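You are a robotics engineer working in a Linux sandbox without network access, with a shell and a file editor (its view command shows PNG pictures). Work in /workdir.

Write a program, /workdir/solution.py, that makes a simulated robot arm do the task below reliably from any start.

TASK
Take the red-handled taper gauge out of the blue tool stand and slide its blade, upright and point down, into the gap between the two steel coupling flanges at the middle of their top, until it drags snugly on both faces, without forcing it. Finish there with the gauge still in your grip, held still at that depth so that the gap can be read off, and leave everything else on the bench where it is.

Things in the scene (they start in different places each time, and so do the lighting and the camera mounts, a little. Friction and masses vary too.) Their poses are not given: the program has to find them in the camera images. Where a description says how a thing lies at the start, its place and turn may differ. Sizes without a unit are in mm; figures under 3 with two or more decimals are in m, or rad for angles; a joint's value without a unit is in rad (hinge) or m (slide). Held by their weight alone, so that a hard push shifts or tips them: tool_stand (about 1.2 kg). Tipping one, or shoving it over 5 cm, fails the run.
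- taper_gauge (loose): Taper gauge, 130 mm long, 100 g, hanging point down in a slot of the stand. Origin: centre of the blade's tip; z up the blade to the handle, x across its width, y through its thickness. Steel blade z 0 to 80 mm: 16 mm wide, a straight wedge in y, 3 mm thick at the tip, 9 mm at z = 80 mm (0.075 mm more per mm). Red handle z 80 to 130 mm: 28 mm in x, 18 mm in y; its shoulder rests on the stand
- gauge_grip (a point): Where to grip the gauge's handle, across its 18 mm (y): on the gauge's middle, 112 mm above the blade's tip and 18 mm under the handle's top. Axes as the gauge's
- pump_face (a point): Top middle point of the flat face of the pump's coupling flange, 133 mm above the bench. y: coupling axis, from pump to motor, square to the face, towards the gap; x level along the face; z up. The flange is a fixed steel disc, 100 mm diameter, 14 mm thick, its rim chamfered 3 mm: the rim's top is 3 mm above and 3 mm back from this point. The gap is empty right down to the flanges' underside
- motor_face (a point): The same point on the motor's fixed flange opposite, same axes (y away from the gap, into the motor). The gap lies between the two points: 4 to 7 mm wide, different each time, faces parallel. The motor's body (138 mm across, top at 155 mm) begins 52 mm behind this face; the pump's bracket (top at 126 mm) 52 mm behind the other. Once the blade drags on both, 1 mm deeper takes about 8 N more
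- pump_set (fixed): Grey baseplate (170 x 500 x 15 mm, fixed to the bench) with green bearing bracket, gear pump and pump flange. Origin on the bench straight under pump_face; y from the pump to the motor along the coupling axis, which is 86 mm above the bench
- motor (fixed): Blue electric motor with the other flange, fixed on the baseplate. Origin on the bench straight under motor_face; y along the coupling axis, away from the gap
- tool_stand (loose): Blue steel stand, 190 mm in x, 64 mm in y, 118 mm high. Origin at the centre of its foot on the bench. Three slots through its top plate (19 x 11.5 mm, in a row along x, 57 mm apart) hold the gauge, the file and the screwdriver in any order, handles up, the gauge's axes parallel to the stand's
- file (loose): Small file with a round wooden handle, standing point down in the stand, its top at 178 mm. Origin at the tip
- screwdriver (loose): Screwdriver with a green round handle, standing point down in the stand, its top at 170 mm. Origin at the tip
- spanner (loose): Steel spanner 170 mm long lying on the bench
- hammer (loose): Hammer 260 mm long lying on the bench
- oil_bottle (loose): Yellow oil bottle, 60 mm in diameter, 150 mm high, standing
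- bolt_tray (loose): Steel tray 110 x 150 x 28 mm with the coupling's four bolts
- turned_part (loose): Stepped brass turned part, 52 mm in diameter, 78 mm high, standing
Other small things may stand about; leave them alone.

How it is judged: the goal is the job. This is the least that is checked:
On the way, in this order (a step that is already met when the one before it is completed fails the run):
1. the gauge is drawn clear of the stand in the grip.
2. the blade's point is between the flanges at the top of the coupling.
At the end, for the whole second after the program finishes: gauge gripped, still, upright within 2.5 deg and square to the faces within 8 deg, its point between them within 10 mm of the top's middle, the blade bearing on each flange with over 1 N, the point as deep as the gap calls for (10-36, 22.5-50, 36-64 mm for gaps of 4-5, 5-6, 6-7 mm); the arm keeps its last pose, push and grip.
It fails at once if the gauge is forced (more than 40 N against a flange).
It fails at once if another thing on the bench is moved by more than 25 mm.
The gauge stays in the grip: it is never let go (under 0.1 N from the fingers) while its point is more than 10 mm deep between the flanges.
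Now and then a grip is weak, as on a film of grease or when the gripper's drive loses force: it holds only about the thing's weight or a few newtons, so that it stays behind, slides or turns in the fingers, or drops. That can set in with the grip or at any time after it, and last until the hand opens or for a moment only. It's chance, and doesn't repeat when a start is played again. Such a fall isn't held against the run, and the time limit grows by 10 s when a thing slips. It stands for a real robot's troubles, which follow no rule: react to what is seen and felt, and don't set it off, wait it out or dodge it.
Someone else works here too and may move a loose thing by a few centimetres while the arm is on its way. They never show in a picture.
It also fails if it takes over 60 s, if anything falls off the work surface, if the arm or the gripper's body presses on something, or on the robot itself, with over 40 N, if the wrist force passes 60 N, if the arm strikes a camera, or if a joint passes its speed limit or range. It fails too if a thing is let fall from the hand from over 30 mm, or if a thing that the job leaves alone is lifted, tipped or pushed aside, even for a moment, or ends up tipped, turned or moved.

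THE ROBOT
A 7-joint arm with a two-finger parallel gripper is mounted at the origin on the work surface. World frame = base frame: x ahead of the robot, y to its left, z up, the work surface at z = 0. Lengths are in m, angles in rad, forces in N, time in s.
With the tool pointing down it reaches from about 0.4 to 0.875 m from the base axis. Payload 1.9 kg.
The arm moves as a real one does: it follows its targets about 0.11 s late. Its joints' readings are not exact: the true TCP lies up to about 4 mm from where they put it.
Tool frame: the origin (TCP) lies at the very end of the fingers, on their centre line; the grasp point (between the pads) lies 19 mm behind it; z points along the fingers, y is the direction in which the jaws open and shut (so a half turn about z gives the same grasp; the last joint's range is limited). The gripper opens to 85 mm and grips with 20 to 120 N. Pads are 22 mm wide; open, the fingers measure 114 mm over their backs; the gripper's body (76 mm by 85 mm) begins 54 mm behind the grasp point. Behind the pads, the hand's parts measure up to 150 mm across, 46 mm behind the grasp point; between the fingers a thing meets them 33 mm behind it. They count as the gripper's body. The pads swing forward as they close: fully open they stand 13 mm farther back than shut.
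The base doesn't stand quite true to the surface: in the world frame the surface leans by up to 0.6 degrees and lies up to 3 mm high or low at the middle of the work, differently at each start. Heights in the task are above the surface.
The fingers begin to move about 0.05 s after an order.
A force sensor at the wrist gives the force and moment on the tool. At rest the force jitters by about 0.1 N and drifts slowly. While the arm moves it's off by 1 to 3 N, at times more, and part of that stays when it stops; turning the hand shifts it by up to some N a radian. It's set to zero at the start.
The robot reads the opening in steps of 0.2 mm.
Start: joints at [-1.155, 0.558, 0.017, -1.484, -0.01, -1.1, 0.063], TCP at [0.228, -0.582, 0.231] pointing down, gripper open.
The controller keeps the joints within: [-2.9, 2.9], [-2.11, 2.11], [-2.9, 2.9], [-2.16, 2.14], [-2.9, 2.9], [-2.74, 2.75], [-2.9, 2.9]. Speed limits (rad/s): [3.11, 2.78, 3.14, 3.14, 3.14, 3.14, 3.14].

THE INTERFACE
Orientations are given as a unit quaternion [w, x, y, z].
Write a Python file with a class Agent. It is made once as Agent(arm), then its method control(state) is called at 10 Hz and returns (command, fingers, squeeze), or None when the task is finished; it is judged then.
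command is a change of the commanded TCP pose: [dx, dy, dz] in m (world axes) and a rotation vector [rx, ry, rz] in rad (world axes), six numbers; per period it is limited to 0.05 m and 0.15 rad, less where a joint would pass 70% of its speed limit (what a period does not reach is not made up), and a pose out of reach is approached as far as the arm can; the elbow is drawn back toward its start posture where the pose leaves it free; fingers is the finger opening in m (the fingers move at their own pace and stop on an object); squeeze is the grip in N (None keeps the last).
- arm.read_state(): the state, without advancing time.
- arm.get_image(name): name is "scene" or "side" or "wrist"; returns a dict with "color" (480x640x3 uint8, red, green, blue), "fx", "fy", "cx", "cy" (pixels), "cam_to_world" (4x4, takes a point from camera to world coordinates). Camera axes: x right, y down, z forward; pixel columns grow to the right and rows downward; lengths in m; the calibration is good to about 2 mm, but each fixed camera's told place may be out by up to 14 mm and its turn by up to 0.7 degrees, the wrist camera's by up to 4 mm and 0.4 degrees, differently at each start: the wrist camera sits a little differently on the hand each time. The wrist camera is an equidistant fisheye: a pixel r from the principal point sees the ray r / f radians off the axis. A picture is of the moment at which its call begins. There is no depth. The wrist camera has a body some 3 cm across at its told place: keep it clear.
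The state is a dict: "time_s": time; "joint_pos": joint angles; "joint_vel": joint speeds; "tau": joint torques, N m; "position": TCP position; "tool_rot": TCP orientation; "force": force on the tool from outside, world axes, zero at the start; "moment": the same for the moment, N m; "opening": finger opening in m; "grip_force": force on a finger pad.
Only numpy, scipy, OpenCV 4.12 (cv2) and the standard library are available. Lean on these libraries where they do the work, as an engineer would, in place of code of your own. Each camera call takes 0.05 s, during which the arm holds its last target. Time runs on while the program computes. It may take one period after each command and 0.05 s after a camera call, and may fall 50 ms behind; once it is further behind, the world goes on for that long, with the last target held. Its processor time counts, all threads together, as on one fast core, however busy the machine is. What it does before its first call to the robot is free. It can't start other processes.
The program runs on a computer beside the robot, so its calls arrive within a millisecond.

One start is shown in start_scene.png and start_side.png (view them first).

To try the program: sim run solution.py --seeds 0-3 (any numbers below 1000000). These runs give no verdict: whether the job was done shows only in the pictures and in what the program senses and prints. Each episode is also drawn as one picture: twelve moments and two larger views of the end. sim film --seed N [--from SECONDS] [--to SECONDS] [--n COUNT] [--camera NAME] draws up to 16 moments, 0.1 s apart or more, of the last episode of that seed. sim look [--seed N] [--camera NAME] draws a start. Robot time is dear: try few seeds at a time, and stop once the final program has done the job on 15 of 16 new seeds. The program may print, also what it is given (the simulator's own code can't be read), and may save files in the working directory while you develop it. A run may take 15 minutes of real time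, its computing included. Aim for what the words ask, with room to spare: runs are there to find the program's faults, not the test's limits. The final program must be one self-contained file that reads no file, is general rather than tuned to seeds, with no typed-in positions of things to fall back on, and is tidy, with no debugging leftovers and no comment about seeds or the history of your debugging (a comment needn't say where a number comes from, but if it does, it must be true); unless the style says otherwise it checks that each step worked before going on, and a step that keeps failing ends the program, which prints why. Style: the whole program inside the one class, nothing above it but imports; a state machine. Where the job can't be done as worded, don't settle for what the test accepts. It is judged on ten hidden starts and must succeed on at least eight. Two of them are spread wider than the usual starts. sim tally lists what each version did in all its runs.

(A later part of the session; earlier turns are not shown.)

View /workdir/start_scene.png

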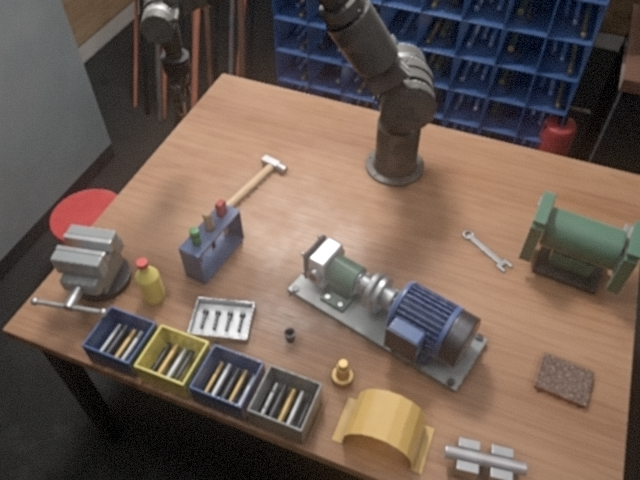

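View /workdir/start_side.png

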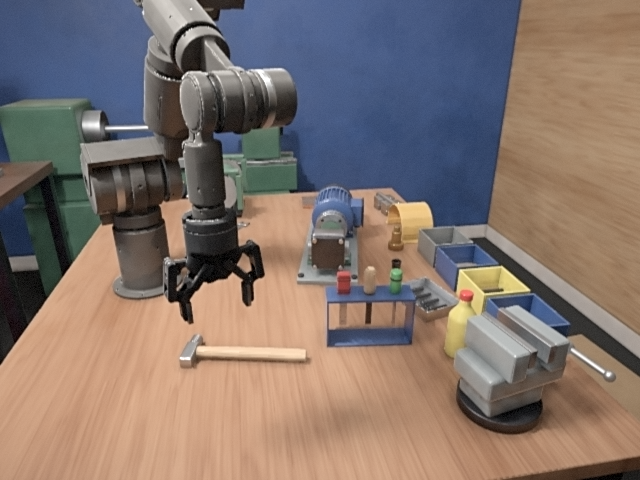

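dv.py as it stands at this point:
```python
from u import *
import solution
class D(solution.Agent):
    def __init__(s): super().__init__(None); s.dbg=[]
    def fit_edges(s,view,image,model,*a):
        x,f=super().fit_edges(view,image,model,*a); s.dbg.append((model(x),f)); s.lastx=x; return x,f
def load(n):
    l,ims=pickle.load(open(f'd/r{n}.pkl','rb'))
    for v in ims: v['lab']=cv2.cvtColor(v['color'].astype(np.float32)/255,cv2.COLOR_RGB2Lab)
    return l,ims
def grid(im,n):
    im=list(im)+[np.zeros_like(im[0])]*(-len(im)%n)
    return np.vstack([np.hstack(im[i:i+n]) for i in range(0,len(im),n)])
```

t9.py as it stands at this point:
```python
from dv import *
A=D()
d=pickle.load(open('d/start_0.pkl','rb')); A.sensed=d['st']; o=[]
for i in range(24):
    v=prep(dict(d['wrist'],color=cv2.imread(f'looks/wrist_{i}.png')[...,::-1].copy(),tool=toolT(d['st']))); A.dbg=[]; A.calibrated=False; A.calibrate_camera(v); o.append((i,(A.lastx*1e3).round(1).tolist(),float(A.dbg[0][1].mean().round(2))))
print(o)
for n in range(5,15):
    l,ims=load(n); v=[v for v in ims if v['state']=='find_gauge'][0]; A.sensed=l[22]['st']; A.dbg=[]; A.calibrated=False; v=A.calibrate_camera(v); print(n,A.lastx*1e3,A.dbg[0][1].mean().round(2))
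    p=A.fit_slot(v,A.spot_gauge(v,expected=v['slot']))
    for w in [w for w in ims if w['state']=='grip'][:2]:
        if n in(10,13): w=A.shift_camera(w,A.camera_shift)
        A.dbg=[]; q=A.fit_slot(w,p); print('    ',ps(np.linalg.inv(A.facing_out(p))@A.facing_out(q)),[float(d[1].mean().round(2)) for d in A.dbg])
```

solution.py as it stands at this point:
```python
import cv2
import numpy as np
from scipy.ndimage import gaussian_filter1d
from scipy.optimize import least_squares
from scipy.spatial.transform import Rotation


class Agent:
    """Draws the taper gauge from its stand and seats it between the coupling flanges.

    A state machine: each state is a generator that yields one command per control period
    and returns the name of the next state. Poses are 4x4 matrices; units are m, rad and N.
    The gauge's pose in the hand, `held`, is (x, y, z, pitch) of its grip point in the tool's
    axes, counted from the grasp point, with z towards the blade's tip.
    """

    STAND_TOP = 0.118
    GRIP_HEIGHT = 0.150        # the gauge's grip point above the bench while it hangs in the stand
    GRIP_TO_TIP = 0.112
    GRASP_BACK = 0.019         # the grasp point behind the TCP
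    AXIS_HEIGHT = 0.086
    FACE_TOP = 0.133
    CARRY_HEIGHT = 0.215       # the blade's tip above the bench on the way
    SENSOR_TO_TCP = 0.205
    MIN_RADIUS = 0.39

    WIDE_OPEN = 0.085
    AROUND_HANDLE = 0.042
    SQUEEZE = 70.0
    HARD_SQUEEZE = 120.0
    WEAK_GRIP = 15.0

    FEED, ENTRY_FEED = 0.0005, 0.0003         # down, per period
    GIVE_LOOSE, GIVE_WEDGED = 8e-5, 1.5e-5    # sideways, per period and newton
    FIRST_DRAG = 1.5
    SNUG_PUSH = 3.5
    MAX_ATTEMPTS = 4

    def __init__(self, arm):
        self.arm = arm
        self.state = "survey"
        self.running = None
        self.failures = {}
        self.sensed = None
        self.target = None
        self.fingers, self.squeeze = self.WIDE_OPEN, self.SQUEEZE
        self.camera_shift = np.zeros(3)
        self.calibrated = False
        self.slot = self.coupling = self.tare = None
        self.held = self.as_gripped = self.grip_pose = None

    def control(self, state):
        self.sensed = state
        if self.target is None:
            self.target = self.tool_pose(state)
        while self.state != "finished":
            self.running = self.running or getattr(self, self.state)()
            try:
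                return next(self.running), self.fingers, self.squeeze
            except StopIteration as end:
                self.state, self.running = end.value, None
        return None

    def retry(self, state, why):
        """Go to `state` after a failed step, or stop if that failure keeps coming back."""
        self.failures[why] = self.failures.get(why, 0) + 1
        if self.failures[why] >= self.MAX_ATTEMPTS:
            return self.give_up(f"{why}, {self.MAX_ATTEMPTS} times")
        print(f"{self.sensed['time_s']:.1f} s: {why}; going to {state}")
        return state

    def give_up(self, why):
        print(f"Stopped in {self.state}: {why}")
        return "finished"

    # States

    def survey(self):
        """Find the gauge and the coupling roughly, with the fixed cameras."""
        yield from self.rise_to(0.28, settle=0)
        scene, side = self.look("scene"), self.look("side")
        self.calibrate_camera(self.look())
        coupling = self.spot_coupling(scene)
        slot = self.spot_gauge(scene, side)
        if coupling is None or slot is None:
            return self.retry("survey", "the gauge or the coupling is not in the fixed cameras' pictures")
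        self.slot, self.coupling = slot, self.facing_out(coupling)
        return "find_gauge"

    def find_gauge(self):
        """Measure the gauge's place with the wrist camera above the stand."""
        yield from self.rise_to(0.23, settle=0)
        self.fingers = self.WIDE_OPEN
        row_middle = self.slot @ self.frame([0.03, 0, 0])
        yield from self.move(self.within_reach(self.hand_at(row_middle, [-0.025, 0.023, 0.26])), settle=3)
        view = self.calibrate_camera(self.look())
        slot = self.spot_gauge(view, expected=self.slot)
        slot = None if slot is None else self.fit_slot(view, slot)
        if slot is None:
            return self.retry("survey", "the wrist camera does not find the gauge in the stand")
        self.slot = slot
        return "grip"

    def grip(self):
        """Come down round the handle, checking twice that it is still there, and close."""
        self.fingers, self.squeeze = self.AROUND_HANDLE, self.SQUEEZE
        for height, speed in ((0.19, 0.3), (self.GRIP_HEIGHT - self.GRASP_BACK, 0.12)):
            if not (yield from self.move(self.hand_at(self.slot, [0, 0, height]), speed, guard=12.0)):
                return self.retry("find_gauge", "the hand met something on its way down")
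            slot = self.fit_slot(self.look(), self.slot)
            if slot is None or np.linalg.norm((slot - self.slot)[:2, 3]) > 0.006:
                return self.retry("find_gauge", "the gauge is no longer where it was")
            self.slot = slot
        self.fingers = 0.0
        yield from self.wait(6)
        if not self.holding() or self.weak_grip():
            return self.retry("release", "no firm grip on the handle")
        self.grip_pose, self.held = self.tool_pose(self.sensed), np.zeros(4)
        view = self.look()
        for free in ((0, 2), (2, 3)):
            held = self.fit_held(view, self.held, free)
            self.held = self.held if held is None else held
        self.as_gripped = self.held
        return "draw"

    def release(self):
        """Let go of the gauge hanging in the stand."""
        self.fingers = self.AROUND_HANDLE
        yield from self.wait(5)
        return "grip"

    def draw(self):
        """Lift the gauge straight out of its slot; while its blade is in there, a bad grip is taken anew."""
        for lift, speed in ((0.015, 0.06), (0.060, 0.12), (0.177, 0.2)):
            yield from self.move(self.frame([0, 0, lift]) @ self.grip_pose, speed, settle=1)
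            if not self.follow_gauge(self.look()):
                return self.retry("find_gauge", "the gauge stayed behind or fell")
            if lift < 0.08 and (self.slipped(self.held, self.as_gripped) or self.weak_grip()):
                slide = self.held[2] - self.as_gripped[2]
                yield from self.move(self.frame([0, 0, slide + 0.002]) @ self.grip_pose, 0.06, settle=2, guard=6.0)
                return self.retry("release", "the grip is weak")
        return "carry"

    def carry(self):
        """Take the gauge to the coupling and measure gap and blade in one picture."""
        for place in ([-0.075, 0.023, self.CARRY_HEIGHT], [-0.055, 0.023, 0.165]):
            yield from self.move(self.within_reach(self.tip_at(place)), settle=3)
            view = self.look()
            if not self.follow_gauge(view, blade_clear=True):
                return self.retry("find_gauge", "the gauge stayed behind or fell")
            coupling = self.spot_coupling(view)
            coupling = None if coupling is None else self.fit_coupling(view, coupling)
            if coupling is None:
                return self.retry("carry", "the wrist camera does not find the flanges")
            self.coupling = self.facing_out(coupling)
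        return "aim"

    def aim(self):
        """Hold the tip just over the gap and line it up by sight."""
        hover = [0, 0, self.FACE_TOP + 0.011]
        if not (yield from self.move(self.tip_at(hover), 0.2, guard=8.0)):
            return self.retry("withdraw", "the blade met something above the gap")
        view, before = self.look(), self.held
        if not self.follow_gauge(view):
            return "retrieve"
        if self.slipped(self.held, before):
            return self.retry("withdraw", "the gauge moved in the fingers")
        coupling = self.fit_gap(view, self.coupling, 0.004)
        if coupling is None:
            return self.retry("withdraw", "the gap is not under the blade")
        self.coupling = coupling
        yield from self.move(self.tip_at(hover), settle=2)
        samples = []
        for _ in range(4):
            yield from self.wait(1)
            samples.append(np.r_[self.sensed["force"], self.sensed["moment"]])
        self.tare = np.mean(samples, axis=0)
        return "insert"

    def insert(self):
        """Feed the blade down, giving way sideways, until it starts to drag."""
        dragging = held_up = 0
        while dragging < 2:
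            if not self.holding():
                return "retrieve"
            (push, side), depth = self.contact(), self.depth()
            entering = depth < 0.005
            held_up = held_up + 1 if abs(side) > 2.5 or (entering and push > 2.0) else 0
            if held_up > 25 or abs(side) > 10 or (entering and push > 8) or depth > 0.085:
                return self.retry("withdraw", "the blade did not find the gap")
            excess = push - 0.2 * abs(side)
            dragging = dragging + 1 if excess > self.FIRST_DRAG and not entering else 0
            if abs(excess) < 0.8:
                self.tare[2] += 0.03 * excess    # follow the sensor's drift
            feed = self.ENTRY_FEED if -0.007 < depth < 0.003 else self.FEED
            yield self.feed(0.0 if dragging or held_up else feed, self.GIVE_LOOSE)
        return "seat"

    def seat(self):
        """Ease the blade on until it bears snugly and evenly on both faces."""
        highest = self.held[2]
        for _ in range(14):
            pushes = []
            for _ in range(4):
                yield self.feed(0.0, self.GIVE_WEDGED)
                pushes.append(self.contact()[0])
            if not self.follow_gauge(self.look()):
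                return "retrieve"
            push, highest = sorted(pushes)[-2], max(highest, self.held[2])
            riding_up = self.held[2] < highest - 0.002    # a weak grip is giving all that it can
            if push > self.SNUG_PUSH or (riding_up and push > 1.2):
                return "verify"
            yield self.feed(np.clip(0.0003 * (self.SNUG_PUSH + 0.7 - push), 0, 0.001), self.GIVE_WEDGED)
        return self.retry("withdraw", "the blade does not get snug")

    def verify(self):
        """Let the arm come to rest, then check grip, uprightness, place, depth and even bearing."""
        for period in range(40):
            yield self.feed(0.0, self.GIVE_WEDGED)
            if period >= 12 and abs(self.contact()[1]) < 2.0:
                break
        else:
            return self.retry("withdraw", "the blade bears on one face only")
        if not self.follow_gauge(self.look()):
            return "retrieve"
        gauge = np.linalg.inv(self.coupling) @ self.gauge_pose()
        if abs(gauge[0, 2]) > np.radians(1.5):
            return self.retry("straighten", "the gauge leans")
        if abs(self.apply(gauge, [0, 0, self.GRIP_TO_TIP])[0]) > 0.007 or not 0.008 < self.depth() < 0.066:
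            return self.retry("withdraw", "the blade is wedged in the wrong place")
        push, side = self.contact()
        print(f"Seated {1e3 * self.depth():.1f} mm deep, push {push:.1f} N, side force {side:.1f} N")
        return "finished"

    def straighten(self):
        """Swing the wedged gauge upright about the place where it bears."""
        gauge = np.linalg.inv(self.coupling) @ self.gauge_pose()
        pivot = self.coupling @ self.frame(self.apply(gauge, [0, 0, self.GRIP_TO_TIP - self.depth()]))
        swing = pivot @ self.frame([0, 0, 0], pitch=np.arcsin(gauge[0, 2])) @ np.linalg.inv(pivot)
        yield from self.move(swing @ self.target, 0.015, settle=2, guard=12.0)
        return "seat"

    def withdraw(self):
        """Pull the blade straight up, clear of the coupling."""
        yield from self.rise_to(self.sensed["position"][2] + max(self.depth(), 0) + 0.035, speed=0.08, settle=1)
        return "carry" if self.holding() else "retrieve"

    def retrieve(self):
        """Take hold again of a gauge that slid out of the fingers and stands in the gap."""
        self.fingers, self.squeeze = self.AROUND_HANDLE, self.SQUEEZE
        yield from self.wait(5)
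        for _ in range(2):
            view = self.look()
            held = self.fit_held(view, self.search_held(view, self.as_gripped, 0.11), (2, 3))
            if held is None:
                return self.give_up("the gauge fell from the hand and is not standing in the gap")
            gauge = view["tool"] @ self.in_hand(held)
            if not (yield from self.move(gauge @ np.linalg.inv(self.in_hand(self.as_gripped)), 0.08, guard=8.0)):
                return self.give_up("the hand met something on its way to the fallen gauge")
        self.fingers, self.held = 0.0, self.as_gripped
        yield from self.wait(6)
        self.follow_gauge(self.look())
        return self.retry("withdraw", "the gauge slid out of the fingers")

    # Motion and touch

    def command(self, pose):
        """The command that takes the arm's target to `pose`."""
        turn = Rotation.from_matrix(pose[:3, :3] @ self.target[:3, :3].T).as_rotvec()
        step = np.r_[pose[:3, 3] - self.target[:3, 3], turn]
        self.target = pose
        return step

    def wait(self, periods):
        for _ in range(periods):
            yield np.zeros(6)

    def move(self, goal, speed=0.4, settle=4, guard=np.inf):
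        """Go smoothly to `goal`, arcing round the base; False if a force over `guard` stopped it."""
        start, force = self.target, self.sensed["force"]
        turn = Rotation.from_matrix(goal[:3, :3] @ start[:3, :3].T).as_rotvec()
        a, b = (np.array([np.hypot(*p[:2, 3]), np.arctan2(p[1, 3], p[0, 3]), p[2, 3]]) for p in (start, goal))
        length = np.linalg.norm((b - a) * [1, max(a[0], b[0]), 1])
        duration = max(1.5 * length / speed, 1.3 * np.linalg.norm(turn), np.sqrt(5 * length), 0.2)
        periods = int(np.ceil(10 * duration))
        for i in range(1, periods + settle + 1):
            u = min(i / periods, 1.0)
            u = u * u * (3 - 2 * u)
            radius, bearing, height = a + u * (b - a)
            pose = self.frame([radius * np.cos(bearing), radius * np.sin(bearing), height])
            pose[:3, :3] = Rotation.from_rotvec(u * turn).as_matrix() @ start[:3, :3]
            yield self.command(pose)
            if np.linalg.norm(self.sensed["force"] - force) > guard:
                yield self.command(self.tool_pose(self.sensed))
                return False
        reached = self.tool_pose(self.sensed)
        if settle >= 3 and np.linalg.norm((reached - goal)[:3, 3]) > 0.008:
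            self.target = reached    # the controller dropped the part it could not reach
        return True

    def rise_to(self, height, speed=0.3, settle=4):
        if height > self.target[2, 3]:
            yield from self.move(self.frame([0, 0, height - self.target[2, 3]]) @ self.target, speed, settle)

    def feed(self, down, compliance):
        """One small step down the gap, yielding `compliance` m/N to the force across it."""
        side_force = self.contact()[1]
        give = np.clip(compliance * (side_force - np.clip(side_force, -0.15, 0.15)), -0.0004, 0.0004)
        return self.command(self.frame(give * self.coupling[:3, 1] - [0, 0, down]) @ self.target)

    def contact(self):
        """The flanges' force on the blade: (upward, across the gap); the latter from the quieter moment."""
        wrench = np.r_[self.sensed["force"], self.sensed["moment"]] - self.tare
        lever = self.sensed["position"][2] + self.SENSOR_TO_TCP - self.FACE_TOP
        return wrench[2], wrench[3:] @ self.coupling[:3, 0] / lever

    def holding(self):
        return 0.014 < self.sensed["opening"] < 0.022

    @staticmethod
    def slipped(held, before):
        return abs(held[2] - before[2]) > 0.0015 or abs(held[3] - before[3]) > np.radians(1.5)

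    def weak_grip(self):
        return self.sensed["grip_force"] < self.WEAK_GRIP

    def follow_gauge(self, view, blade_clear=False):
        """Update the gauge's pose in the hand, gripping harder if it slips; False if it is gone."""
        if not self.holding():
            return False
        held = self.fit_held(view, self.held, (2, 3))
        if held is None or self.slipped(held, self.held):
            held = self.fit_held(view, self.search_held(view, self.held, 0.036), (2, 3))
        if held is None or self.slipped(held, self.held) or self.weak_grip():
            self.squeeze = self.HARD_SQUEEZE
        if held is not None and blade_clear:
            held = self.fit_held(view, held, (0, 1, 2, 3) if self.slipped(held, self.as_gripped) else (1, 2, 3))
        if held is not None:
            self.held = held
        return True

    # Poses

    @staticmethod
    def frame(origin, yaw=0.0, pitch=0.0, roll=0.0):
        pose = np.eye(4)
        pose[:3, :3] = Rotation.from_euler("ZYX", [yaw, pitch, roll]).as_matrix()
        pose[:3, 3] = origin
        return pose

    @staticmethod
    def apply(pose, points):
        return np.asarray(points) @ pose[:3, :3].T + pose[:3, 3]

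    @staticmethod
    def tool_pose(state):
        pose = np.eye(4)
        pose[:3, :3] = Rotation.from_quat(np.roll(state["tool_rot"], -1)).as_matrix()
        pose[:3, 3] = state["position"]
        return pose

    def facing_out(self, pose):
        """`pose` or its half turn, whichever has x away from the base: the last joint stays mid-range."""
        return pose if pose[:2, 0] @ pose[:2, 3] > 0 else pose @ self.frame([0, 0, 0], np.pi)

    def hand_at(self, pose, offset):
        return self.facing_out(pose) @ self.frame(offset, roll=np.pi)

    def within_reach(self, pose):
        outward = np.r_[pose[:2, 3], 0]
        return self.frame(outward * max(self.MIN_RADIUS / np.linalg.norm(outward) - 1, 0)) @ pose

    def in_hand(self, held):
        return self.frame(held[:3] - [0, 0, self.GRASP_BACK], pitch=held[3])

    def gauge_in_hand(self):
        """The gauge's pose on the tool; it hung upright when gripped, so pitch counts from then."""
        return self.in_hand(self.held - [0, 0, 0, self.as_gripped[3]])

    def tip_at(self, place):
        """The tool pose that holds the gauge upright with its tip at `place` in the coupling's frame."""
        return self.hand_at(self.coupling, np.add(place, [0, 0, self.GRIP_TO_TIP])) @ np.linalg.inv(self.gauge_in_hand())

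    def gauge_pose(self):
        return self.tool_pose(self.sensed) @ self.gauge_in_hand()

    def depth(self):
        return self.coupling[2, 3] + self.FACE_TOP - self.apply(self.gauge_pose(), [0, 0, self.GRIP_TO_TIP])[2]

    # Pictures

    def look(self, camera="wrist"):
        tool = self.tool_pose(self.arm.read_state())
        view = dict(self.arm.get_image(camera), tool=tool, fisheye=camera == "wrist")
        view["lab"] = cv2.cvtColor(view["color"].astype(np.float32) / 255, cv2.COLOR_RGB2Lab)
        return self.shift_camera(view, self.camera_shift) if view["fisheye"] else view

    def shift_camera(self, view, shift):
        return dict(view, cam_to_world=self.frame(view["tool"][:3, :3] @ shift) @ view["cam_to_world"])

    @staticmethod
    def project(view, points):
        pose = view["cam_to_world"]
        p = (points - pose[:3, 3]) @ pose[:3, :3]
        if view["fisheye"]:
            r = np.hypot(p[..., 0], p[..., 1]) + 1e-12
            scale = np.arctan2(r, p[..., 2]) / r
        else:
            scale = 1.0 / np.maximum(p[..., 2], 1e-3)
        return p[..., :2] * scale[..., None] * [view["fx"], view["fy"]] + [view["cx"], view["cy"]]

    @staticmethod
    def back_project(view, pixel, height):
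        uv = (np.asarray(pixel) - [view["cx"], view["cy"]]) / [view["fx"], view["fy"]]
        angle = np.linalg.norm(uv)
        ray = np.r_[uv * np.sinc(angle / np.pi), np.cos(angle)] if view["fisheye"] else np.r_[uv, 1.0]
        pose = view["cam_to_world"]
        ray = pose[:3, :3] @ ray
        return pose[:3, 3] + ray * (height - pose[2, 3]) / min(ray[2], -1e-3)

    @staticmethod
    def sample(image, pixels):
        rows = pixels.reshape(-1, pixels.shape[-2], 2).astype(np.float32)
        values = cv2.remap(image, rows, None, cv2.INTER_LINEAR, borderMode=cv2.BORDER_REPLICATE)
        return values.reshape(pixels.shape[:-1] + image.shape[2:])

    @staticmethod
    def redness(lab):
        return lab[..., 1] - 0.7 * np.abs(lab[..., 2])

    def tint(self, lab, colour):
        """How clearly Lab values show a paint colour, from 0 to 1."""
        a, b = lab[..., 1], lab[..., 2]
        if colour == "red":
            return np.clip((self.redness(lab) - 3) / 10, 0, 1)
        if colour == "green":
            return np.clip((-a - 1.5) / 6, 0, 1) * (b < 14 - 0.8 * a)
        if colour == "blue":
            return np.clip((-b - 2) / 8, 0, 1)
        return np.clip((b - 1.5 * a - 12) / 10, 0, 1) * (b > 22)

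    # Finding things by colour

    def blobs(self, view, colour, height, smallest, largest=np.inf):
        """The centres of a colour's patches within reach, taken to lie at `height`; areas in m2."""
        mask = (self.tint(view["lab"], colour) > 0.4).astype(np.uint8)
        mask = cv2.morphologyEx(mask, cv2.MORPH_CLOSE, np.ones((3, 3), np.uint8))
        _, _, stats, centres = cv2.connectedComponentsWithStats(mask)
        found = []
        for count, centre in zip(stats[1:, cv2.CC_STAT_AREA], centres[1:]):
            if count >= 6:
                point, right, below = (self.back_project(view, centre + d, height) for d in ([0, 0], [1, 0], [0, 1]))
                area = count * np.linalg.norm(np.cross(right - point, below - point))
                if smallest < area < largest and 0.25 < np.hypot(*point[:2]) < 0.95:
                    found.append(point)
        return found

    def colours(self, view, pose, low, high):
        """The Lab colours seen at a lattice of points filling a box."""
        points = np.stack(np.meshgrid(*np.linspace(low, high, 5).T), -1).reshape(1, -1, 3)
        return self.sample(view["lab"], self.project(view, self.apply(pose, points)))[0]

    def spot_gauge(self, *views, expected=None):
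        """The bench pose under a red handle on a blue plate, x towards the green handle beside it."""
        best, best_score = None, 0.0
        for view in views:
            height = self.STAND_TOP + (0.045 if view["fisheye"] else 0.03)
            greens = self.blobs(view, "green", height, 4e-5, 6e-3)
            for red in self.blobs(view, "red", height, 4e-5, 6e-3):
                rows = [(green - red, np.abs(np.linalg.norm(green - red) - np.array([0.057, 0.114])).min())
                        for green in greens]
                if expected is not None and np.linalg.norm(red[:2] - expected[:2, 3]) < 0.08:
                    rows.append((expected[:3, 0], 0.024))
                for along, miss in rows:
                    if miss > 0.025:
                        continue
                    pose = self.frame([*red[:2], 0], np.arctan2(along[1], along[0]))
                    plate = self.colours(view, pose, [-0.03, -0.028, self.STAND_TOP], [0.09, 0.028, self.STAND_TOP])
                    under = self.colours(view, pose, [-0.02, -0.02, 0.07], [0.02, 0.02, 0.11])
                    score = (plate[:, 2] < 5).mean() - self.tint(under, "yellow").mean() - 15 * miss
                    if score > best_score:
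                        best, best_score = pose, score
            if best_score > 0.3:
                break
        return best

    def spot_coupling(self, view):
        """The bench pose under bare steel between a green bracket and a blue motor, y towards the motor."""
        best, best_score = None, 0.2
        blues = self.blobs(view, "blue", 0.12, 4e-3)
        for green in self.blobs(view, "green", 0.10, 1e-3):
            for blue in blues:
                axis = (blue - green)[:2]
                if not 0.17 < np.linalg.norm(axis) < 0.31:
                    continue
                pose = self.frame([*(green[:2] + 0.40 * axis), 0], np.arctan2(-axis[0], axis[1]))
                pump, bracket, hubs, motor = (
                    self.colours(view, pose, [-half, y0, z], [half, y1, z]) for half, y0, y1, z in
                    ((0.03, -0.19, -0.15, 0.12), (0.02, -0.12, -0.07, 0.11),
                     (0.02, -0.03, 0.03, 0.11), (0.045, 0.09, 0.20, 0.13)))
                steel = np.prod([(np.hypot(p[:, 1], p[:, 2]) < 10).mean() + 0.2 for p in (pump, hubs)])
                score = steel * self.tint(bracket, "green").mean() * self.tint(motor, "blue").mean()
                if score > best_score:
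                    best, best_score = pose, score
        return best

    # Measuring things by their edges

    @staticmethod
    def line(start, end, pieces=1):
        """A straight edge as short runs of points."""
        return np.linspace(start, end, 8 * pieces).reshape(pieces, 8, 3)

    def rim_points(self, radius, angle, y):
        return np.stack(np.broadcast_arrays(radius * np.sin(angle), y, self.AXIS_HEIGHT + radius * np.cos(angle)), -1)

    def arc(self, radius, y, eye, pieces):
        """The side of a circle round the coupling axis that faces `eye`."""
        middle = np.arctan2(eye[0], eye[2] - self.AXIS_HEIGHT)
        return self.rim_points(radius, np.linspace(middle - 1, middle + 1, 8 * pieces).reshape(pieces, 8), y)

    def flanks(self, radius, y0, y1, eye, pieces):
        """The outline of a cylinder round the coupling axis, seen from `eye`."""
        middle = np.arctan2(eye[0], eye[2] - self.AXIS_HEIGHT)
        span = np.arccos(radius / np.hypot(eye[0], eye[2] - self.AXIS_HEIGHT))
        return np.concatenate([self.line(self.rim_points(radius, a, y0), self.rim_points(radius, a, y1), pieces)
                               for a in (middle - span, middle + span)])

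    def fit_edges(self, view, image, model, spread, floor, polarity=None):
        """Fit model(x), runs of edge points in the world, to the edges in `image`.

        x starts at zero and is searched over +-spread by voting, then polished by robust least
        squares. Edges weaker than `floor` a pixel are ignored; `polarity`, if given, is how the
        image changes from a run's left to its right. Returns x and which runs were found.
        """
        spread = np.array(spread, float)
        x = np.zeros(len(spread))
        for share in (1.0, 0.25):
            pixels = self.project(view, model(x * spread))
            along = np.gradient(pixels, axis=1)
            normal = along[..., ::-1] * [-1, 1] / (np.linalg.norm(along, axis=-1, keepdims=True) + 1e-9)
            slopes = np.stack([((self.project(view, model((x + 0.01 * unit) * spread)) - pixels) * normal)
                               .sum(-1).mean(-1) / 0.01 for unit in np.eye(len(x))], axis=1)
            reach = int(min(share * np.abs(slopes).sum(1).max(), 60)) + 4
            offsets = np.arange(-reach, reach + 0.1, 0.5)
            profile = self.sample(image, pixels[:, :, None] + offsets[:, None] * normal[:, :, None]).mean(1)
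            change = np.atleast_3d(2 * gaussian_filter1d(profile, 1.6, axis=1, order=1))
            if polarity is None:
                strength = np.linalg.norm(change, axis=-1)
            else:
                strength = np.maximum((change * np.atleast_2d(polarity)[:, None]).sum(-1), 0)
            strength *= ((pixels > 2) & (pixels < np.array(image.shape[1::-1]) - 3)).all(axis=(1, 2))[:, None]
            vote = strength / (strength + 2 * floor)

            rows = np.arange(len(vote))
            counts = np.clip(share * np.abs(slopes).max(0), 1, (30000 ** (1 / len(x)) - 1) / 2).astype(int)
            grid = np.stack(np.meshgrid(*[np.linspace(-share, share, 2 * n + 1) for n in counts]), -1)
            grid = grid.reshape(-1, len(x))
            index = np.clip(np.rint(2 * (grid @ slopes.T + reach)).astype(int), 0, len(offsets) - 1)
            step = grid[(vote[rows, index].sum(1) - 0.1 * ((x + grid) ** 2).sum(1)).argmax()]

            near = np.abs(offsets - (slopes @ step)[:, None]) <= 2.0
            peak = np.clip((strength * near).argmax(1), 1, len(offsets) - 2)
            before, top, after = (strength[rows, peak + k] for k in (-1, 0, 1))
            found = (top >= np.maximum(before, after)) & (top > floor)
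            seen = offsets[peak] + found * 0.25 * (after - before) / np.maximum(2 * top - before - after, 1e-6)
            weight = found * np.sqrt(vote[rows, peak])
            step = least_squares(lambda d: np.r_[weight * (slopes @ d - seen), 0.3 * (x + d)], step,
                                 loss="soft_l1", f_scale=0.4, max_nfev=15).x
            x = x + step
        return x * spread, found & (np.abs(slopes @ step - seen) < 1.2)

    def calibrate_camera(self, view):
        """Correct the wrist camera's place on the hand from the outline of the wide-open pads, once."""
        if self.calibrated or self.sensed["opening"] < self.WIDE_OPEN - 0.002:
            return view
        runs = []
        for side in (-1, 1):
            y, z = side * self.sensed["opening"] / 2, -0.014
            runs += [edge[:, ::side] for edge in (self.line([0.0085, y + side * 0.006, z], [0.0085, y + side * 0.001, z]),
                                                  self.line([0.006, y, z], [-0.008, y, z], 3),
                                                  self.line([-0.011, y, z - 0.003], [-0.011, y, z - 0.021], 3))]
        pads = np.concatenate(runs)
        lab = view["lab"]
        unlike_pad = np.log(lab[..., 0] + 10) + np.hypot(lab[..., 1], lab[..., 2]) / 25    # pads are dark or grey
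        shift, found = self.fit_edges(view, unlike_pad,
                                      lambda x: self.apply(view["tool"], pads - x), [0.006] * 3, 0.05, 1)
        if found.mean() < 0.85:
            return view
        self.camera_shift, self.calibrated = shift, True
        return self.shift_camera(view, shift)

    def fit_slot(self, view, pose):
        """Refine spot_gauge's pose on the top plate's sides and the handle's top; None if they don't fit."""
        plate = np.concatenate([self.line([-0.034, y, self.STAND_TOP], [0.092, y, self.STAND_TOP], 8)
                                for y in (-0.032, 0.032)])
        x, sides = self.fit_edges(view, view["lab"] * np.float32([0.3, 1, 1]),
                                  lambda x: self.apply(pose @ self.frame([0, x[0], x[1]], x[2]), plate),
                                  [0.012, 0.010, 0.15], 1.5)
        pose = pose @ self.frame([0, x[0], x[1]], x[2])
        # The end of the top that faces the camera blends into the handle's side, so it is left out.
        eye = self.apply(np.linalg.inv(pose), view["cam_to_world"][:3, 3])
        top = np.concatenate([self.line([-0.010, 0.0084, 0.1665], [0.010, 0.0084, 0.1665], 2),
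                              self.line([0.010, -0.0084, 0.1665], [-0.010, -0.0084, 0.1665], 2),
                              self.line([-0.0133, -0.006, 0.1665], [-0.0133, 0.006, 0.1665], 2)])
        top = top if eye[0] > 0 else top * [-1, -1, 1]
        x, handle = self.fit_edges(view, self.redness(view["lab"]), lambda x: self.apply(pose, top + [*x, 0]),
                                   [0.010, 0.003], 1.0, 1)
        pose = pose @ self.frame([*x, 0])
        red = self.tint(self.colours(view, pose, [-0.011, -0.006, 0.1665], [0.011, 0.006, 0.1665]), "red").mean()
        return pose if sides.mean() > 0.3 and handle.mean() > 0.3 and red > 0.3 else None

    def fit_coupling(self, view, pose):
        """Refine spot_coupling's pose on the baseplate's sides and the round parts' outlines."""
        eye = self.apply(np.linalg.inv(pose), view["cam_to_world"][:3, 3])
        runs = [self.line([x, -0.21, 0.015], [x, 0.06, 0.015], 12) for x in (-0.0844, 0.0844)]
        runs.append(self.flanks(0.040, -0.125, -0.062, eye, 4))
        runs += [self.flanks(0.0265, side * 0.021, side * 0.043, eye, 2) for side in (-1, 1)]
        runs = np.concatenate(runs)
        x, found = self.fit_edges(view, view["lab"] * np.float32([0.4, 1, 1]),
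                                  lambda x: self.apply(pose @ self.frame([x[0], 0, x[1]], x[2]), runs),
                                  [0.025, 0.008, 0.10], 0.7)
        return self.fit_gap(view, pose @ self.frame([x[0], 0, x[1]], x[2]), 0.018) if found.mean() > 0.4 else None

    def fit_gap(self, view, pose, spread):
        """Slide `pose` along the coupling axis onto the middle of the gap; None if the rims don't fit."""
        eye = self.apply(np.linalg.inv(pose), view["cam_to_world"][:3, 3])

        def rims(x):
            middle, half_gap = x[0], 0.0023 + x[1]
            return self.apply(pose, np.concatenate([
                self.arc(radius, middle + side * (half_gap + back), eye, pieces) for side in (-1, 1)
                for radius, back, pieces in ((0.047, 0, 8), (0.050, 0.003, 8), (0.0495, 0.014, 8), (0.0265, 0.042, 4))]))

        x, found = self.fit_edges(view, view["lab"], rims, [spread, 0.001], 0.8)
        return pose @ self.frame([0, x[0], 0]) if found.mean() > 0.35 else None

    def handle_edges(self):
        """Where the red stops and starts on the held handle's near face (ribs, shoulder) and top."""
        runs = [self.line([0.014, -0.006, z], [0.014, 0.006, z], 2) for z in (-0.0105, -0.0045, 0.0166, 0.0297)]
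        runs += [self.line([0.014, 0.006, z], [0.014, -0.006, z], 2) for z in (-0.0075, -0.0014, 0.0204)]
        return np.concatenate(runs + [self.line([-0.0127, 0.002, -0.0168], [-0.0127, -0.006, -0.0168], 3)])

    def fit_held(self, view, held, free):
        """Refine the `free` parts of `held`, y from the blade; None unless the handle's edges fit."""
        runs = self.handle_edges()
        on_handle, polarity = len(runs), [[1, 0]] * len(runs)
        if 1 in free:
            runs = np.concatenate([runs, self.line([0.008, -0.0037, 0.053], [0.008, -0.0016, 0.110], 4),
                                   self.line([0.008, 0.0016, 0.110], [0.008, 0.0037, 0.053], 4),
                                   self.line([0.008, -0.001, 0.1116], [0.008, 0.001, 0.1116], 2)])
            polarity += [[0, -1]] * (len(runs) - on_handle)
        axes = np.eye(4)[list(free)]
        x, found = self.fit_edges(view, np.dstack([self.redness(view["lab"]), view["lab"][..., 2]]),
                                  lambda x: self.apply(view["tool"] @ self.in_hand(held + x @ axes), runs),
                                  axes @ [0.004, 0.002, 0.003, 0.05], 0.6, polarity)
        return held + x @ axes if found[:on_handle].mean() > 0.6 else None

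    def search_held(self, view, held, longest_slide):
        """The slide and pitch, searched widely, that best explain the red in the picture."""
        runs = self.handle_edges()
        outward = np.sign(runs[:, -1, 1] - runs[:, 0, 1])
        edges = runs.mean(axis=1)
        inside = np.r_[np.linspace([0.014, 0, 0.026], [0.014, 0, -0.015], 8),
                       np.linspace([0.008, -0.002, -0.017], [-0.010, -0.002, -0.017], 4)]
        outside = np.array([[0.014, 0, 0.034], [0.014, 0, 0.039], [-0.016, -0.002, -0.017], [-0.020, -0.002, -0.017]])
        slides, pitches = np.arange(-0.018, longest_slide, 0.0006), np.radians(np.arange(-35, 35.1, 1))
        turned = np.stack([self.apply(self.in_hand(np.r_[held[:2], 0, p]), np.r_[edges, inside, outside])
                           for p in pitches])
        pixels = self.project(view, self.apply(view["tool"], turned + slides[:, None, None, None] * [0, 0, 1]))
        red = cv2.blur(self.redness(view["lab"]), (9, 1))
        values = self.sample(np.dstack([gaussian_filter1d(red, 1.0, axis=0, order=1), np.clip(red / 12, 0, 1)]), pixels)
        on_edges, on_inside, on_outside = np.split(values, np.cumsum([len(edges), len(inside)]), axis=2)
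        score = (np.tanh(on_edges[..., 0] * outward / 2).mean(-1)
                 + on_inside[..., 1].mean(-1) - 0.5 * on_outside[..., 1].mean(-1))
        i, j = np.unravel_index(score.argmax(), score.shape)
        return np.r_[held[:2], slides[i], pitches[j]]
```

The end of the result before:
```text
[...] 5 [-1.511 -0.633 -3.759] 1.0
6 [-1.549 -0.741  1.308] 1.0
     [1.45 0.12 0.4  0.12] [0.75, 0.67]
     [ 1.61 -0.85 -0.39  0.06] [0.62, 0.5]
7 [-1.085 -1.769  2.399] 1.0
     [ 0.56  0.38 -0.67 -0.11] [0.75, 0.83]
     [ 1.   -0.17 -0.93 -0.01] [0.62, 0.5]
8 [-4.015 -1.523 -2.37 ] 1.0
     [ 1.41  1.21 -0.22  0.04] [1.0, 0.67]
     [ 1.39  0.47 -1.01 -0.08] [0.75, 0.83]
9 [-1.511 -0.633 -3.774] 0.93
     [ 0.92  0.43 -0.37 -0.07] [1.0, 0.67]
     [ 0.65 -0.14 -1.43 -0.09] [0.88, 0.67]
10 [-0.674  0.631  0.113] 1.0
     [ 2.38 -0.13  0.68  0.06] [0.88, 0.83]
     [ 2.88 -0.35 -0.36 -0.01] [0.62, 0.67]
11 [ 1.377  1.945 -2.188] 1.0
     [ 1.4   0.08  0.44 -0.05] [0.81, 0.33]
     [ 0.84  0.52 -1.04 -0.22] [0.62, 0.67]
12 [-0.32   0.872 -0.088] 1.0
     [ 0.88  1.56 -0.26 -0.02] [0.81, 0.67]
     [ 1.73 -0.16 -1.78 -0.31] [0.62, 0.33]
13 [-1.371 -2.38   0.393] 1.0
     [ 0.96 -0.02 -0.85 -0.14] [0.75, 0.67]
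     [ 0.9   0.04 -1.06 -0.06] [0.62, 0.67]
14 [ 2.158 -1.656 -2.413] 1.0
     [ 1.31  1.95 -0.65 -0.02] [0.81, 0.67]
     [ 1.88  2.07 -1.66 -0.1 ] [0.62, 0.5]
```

```bash
cd /workdir; cat > t10.py <<'E'
from dv import *
A=D(); out=[]
for n in (8,11,12,14,6):
    l,ims=load(n); v=[v for v in ims if v['state']=='find_gauge'][0]; A.sensed=l[22]['st']; A.dbg=[]; A.calibrated=False; v=A.calibrate_camera(v)
    A.dbg=[]; p=A.fit_slot(v,A.spot_gauge(v,expected=v['slot'])); out.append(draw(v,A.dbg,p[:3,3]+[0,0,.166],(40,45),5)); print(n,A.lastx*1e3)
    for w in [w for w in ims if w['state']=='grip'][:2]:
        A.dbg=[]; q=A.fit_slot(w,p); out.append(draw(w,A.dbg,p[:3,3]+[0,0,.166],(40,45),5)); print('  ',A.lastx*1e3)
cv2.imwrite('m.png',np.hstack([np.vstack(out[i:i+3]) for i in range(0,15,3)]))
E
python3 t10.py
```

View /workdir/m.png

```text
8 [-0.891 -0.726]
   [ 1.41  -0.349]
   [ 1.394 -1.181]
11 [0.883 1.451]
   [-1.398  1.208]
   [-0.842  0.626]
12 [1.198 0.329]
   [-0.88  -0.538]
   [-1.742  1.473]
14 [1.183 0.244]
   [-1.307 -0.772]
   [-1.876 -0.433]
6 [2.526 0.437]
   [-1.453  0.261]
   [-1.609  0.987]
```

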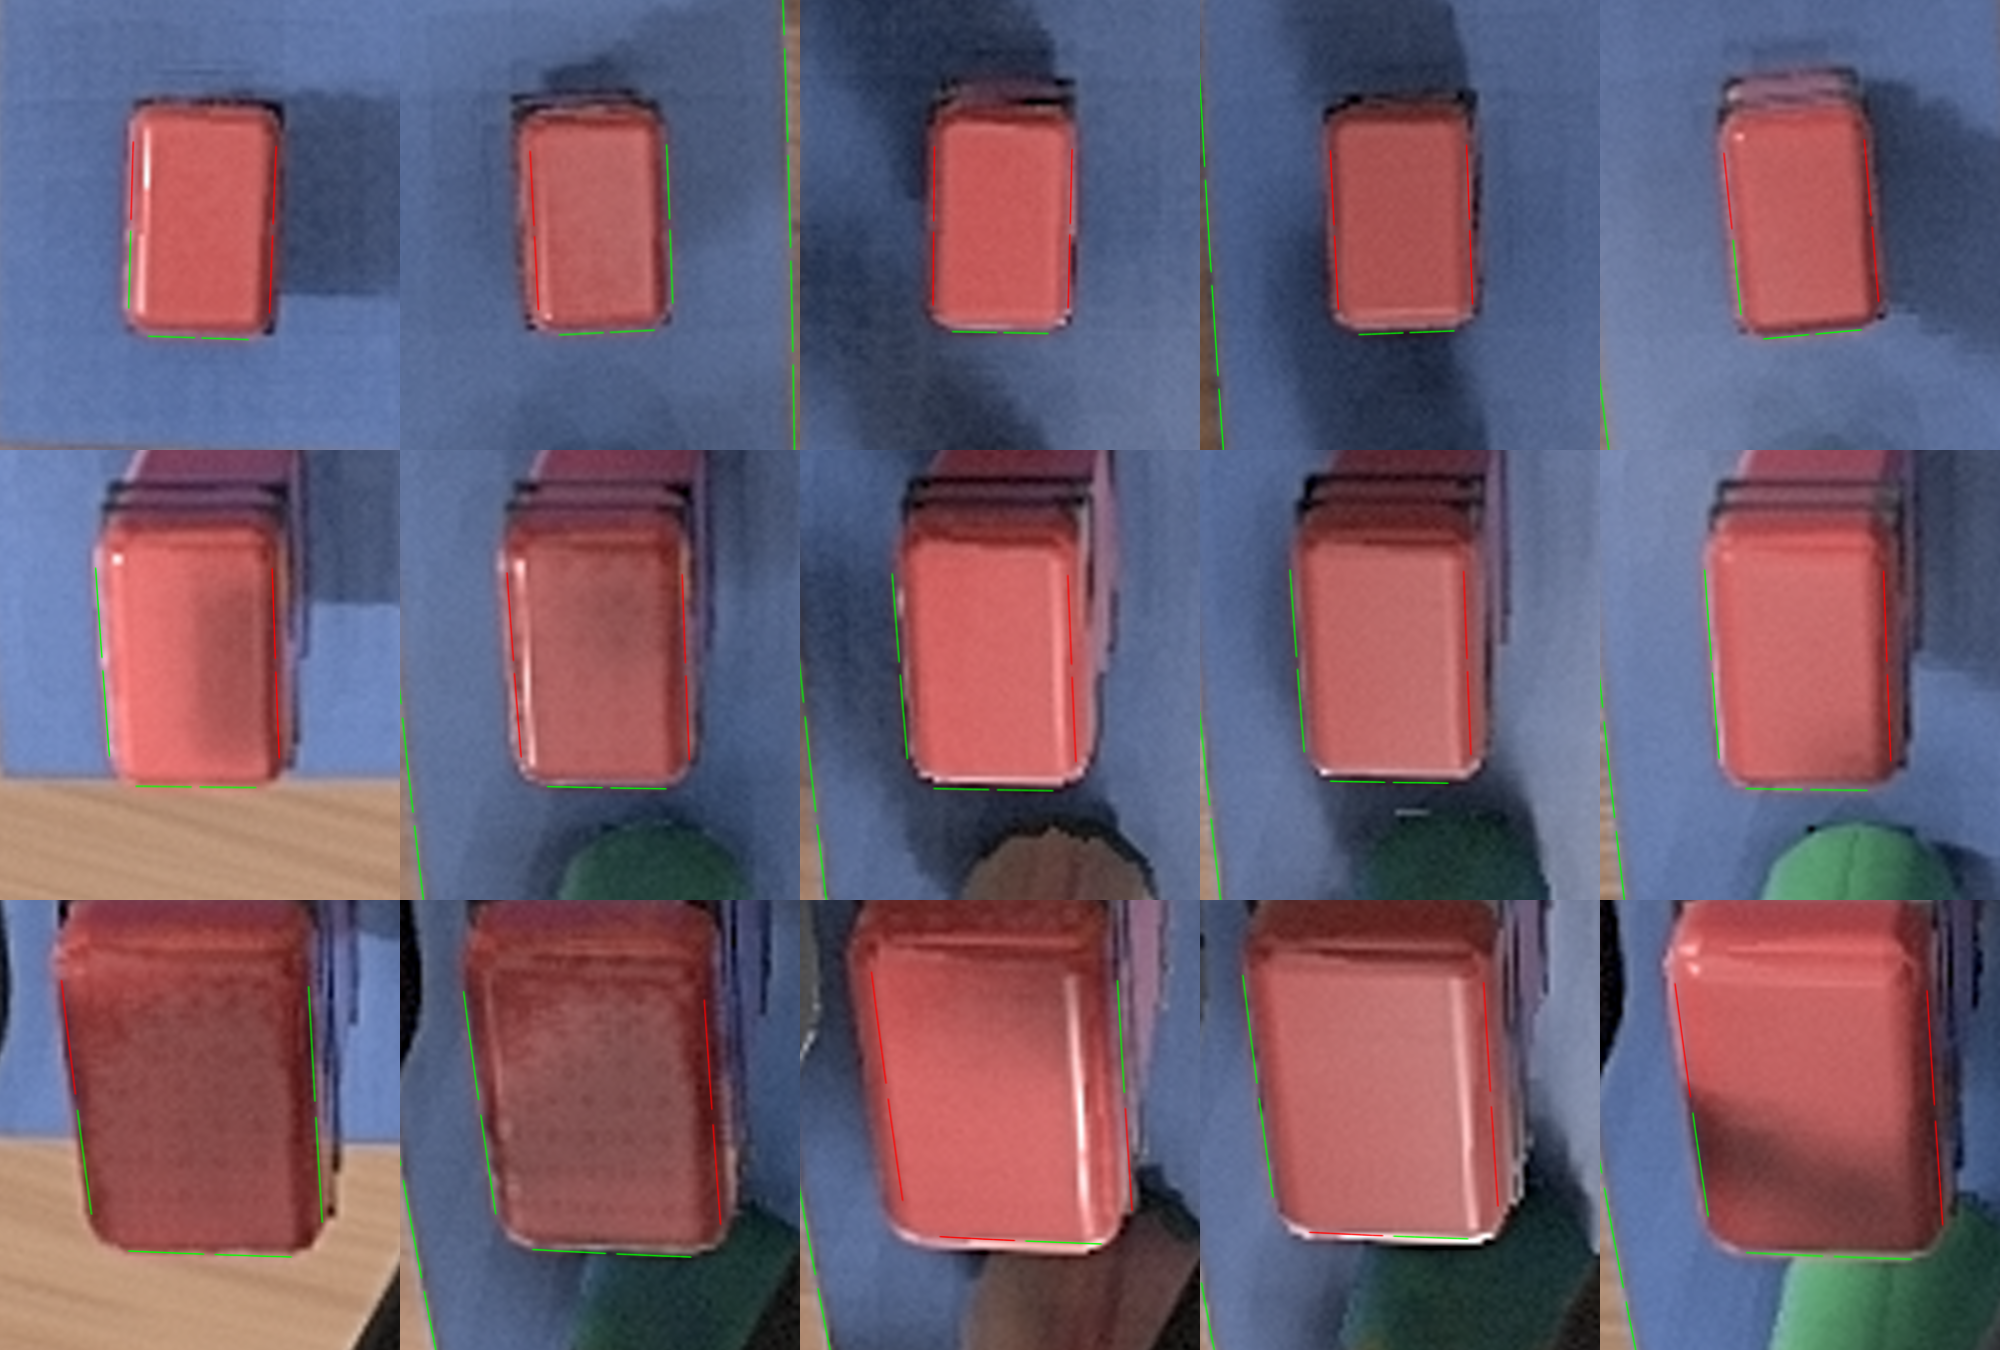

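```bash
cd /workdir; python3 - <<'E'
s=open('solution.py').read()
def between(a,b,new):
    global s
    i=s.index(a); j=s.index(b,i); s=s[:i]+new+s[j:]
between("        # The end of the top that faces","    def fit_coupling",'''        # The end of the top that faces the camera blends into the handle's side, so the far end is used.
        eye = self.apply(np.linalg.inv(pose), view["cam_to_world"][:3, 3])
        end = self.line([-0.0138, -0.006, 0.1665], [-0.0138, 0.006, 0.1665], 3)
        end = end if eye[0] > 0 else end * [-1, -1, 1]
        x, handle = self.fit_edges(view, self.redness(view["lab"]), lambda x: self.apply(pose, end + [x[0], 0, 0]),
                                   [0.010], 1.0, 1)
        pose = pose @ self.frame([x[0], 0, 0])
        red = self.tint(self.colours(view, pose, [-0.011, -0.006, 0.1665], [0.011, 0.006, 0.1665]), "red").mean()
        return pose if sides.mean() > 0.3 and handle.any() and red > 0.3 else None

''')
open('solution.py','w').write(s)
E
python3 t9.py | tail -n +2
cat > inj.py <<'E'


Dev = Agent
class Agent(Dev):
    """fault injection"""
    MODE = 'XXX'
    def __init__(s,arm): super().__init__(arm); s.n=0; s.done=False; s.k=0; s.ng=0
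    def fit_gap(s,v,p,sp):
        r=super().fit_gap(v,p,sp)
        if sp<.01 and s.MODE=='miss':
            s.k+=1; r=r@s.frame([0,{1:.009,2:-.003}.get(s.k,0),0])
        return r
    def control(s,st):
        c=super().control(st)
        if c is None or s.done: return c
        m=s.MODE; hit=False
        if m=='carry' and s.state=='carry': s.n+=1; hit=s.n>=8; N=2; f=.0180
        if m=='draw' and s.state=='draw': s.n+=1; hit=s.n>=2; N=3; f=.020
        if m=='gap' and s.state=='insert' and s.depth()>.0: hit=True; N=5; f=.021
        if hit:
            s.k+=1; s.done=s.k>=N; print('    inject',st['time_s'],st['grip_force'],st['opening']); return c[0],f,c[2]
        return c
E
for m in miss carry draw gap; do cat solution.py devtail.py inj.py | sed "s/XXX/$m/" > dev_$m.py; done
(sim run dev_miss.py --seeds 7 & sim run dev_carry.py --seeds 12 & sim run dev_draw.py --seeds 13 & sim run dev_gap.py --seeds 9; wait) | grep -v drawn
```

```text
5 [-1.511 -0.633 -3.759] 1.0
6 [-1.549 -0.741  1.308] 1.0
     [ 1.45 -0.06  0.42  0.11] [0.75, 1.0]
     [ 1.54 -0.29 -0.45  0.06] [0.62, 1.0]
7 [-1.085 -1.769  2.399] 1.0
     [ 0.57  0.14 -0.68 -0.11] [0.75, 1.0]
     [ 0.95 -0.08 -0.99 -0.03] [0.69, 0.67]
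8 [-4.015 -1.523 -2.37 ] 1.0
     [ 1.39  0.83 -0.23  0.04] [1.0, 1.0]
     [ 1.3   0.99 -1.08 -0.14] [0.81, 1.0]
9 [-1.511 -0.633 -3.774] 0.93
     [ 0.91 -0.19 -0.38 -0.06] [1.0, 1.0]
     [ 0.62 -0.34 -1.43 -0.08] [0.88, 1.0]
10 [-0.674  0.631  0.113] 1.0
     [2.45 0.46 0.66 0.06] [0.88, 1.0]
     [ 3.14  0.57 -0.39 -0.02] [0.69, 0.67]
11 [ 1.377  1.945 -2.188] 1.0
     [ 1.4  -0.16  0.45 -0.04] [0.88, 1.0]
     [ 0.89 -0.3  -1.08 -0.23] [0.62, 0.67]
12 [-0.32   0.872 -0.088] 1.0
     [1.39 0.54 0.61 0.13] [0.75, 1.0]
     [ 1.55  0.97 -1.71 -0.29] [0.62, 0.67]
13 [-1.371 -2.38   0.393] 1.0
     [ 1.02  0.59 -0.74 -0.12] [0.81, 1.0]
     [ 0.93  0.56 -1.07 -0.05] [0.62, 1.0]
14 [ 2.158 -1.656 -2.413] 1.0
     [ 1.31  0.94 -0.62 -0.  ] [0.81, 1.0]
     [ 1.05  1.42 -1.69 -0.1 ] [0.62, 0.67]
seed 12: ran (17.9 s)
  peaks (forces smoothed over 0.04 s; joint_speed as a share of its limit): {'wrist_N': 13.69, 'joint_speed': 0.26}
  printed:
      [0.0] survey  [] gf 0
      [0.5] find_gauge  [100] gf 0
      [2.5] grip  [100, 100] gf 0
      [5.6] draw [1.3 0.  0.  0.2] [100, 100, 81, 100, 100, 94] gf 69
      [8.0] carry [1.3 0.  0.1 0.2] [94, 100, 100] gf 68
        inject 8.7 68.15355062484741 0.017205
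        inject 8.8 1.1451772414147854 0.01798
    10.0 s: the gauge stayed behind or fell; going to find_gauge
      [10.0] find_gauge [1.3 0.  0.1 0.2] [] gf 0
    11.9 s: the wrist camera does not find the gauge in the stand; going to survey
      [11.9] survey [1.3 0.  0.1 0.2] [25, 66] gf 0
      [12.3] find_gauge [1.3 0.  0.1 0.2] [] gf 0
    13.8 s: the wrist camera does not find the gauge in the stand; going to survey
      [13.8] survey [1.3 0.  0.1 0.2] [31, 33] gf 0
      [14.2] find_gauge [1.3 0.  0.1 0.2] [] gf 0
    15.1 s: the wrist camera does not find the gauge in the stand; going to survey
      [15.1] survey [1.3 0.  0.1 0.2] [31, 33] gf 0
      [15.5] find_gauge [1.3 0.  0.1 0.2] [] gf 0
    Stopped in find_gauge: the wrist camera does not find the gauge in the stand, 4 times
      [16.6] finished [1.3 0.  0.1 0.2] [] gf 0
    /workdir/d/r15.pkl cam [-2.6 -0.2  1.9] C [639.  33.   0.] min grip 0.0
1 run
seed 13: ran (36.5 s)
  peaks (forces smoothed over 0.04 s; joint_speed as a share of its limit): {'wrist_N': 9.24, 'joint_speed': 0.21}
  printed:
      [0.0] survey  [] gf 0
      [0.5] find_gauge  [100] gf 0
      [3.0] grip  [100, 100] gf 0
      [6.0] draw [ 1.6  0.  -0.1 -0.2] [100, 100, 81, 100, 100, 100] gf 68
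        inject 6.15 68.15182685852051 0.017205
        inject 6.25 0.0 0.01984
        inject 6.35 0.0 0.019995
    7.0 s: the grip is weak; going to release
      [7.0] release [ 1.6  0.  13.7 -0.5] [11, 88] gf 121
      [7.5] grip [ 1.6  0.  13.7 -0.5] [] gf 0
      [10.3] draw [-0.4  0.   0.9 -0.4] [100, 100, 81, 100, 100, 100] gf 68
      [12.8] carry [-0.4  0.   0.9 -0.3] [100, 100, 100] gf 68
      [15.3] aim [-0.4  0.5  0.9 -0.4] [100, 100, 95, 71, 100, 100, 82, 80] gf 68
        gap 6.1  corr 0.9
      [17.2] insert [-0.4  0.5  0.9 -0.4] [100, 60] gf 68
      [31.9] seat [-0.4  0.5  0.9 -0.4] [] gf 68
      [32.8] verify [-0.4  0.5  0.9 -0.2] [100, 100] gf 69
    Seated 54.7 mm deep, push 4.0 N, side force 0.2 N
      [34.1] finished [-0.4  0.5  0.9 -0.2] [100] gf 69
    /workdir/d/r16.pkl cam [-1.1 -2.5  0.8] C [556.  75.  -1.] min grip 68.2
1 run
seed 9: ran (30.6 s)
  peaks (forces smoothed over 0.04 s; joint_speed as a share of its limit): {'wrist_N': 7.56, 'joint_speed': 0.17}
  printed:
      [0.0] survey  [] gf 0
      [0.5] find_gauge  [100] gf 0
      [2.6] grip  [100, 100] gf 0
    5.7 s: no firm grip on the handle; going to release
      [5.7] release  [81, 100, 62, 100] gf 3
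      [6.2] grip  [] gf 0
    9.1 s: no firm grip on the handle; going to release
      [9.1] release  [81, 100, 62, 100] gf 9
      [9.6] grip  [] gf 0
    12.5 s: no firm grip on the handle; going to release
      [12.5] release  [81, 100, 62, 100] gf 6
      [13.0] grip  [] gf 0
      [15.9] draw [-0.5  0.   0.6 -0.4] [87, 100, 62, 100, 100, 100] gf 69
      [18.2] carry [-0.5  0.   0.7 -0.2] [100, 100, 88] gf 68
      [21.9] aim [-0.5  0.5  0.4 -0.5] [94, 96, 87, 69, 94, 96, 92, 82] gf 68
        gap 6.2  corr 1.1
      [23.9] insert [-0.5  0.5  0.6 -0.3] [94, 55] gf 68
        inject 27.05 68.3098840713501 0.017205
        inject 27.15 0.0 0.02077
        inject 27.25 0.0 0.020925
        inject 27.35 0.0 0.020925
        inject 27.45 0.0 0.020925
      [27.8] retrieve [-0.5  0.5  0.6 -0.3] [] gf 0
    Stopped in retrieve: the gauge fell from the hand and is not standing in the gap
      [28.2] finished [-0.5  0.5  0.6 -0.3] [52] gf 0
    /workdir/d/r17.pkl cam [-1.  -2.1 -0.1] C [508. 150.  -3.] min grip 0.0
1 run
seed 7: stopped at 60.00 s: out of time (60.0 s)
  peaks (forces smoothed over 0.04 s; joint_speed as a share of its limit): {'wrist_N': 11.61, 'joint_speed': 0.24}
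  printed:
      [0.0] survey  [] gf 0
      [0.5] find_gauge  [100] gf 0
      [2.6] grip  [100, 100] gf 0
      [5.8] draw [0.6 0.  2.1 0.4] [87, 100, 68, 100, 100, 100] gf 69
      [8.2] carry [0.6 0.  2.2 0.4] [100, 100, 100] gf 68
      [11.2] aim [0.6 0.2 2.2 0.4] [100, 96, 97, 60, 100, 100, 95, 82] gf 68
        gap 5.2  corr 0.4
      [13.2] insert [0.6 0.2 2.2 0.4] [100, 60] gf 68
    15.7 s: the blade did not find the gap; going to withdraw
      [15.7] withdraw [0.6 0.2 2.2 0.4] [] gf 69
      [16.4] carry [0.6 0.2 2.2 0.4] [] gf 68
      [18.4] aim [0.6 0.2 2.2 0.3] [100, 100, 97, 67, 100, 100, 97, 76] gf 68
        gap 6.8  corr -0.4
      [20.3] insert [0.6 0.2 2.2 0.4] [100, 60] gf 68
    40.0 s: the blade did not find the gap; going to withdraw
      [40.0] withdraw [0.6 0.2 2.2 0.4] [] gf 69
      [41.7] carry [0.6 0.2 2.2 0.4] [] gf 69
      [43.6] aim [0.6 0.2 2.2 0.3] [100, 100, 97, 71, 100, 100, 95, 82] gf 69
        gap 5.2  corr 0.4
      [45.5] insert [0.6 0.2 2.2 0.4] [100, 58] gf 69
    /workdir/d/r18.pkl cam [-0.9  0.5  0.3] C [461. 106.   2.] min grip 68.2
1 run
```

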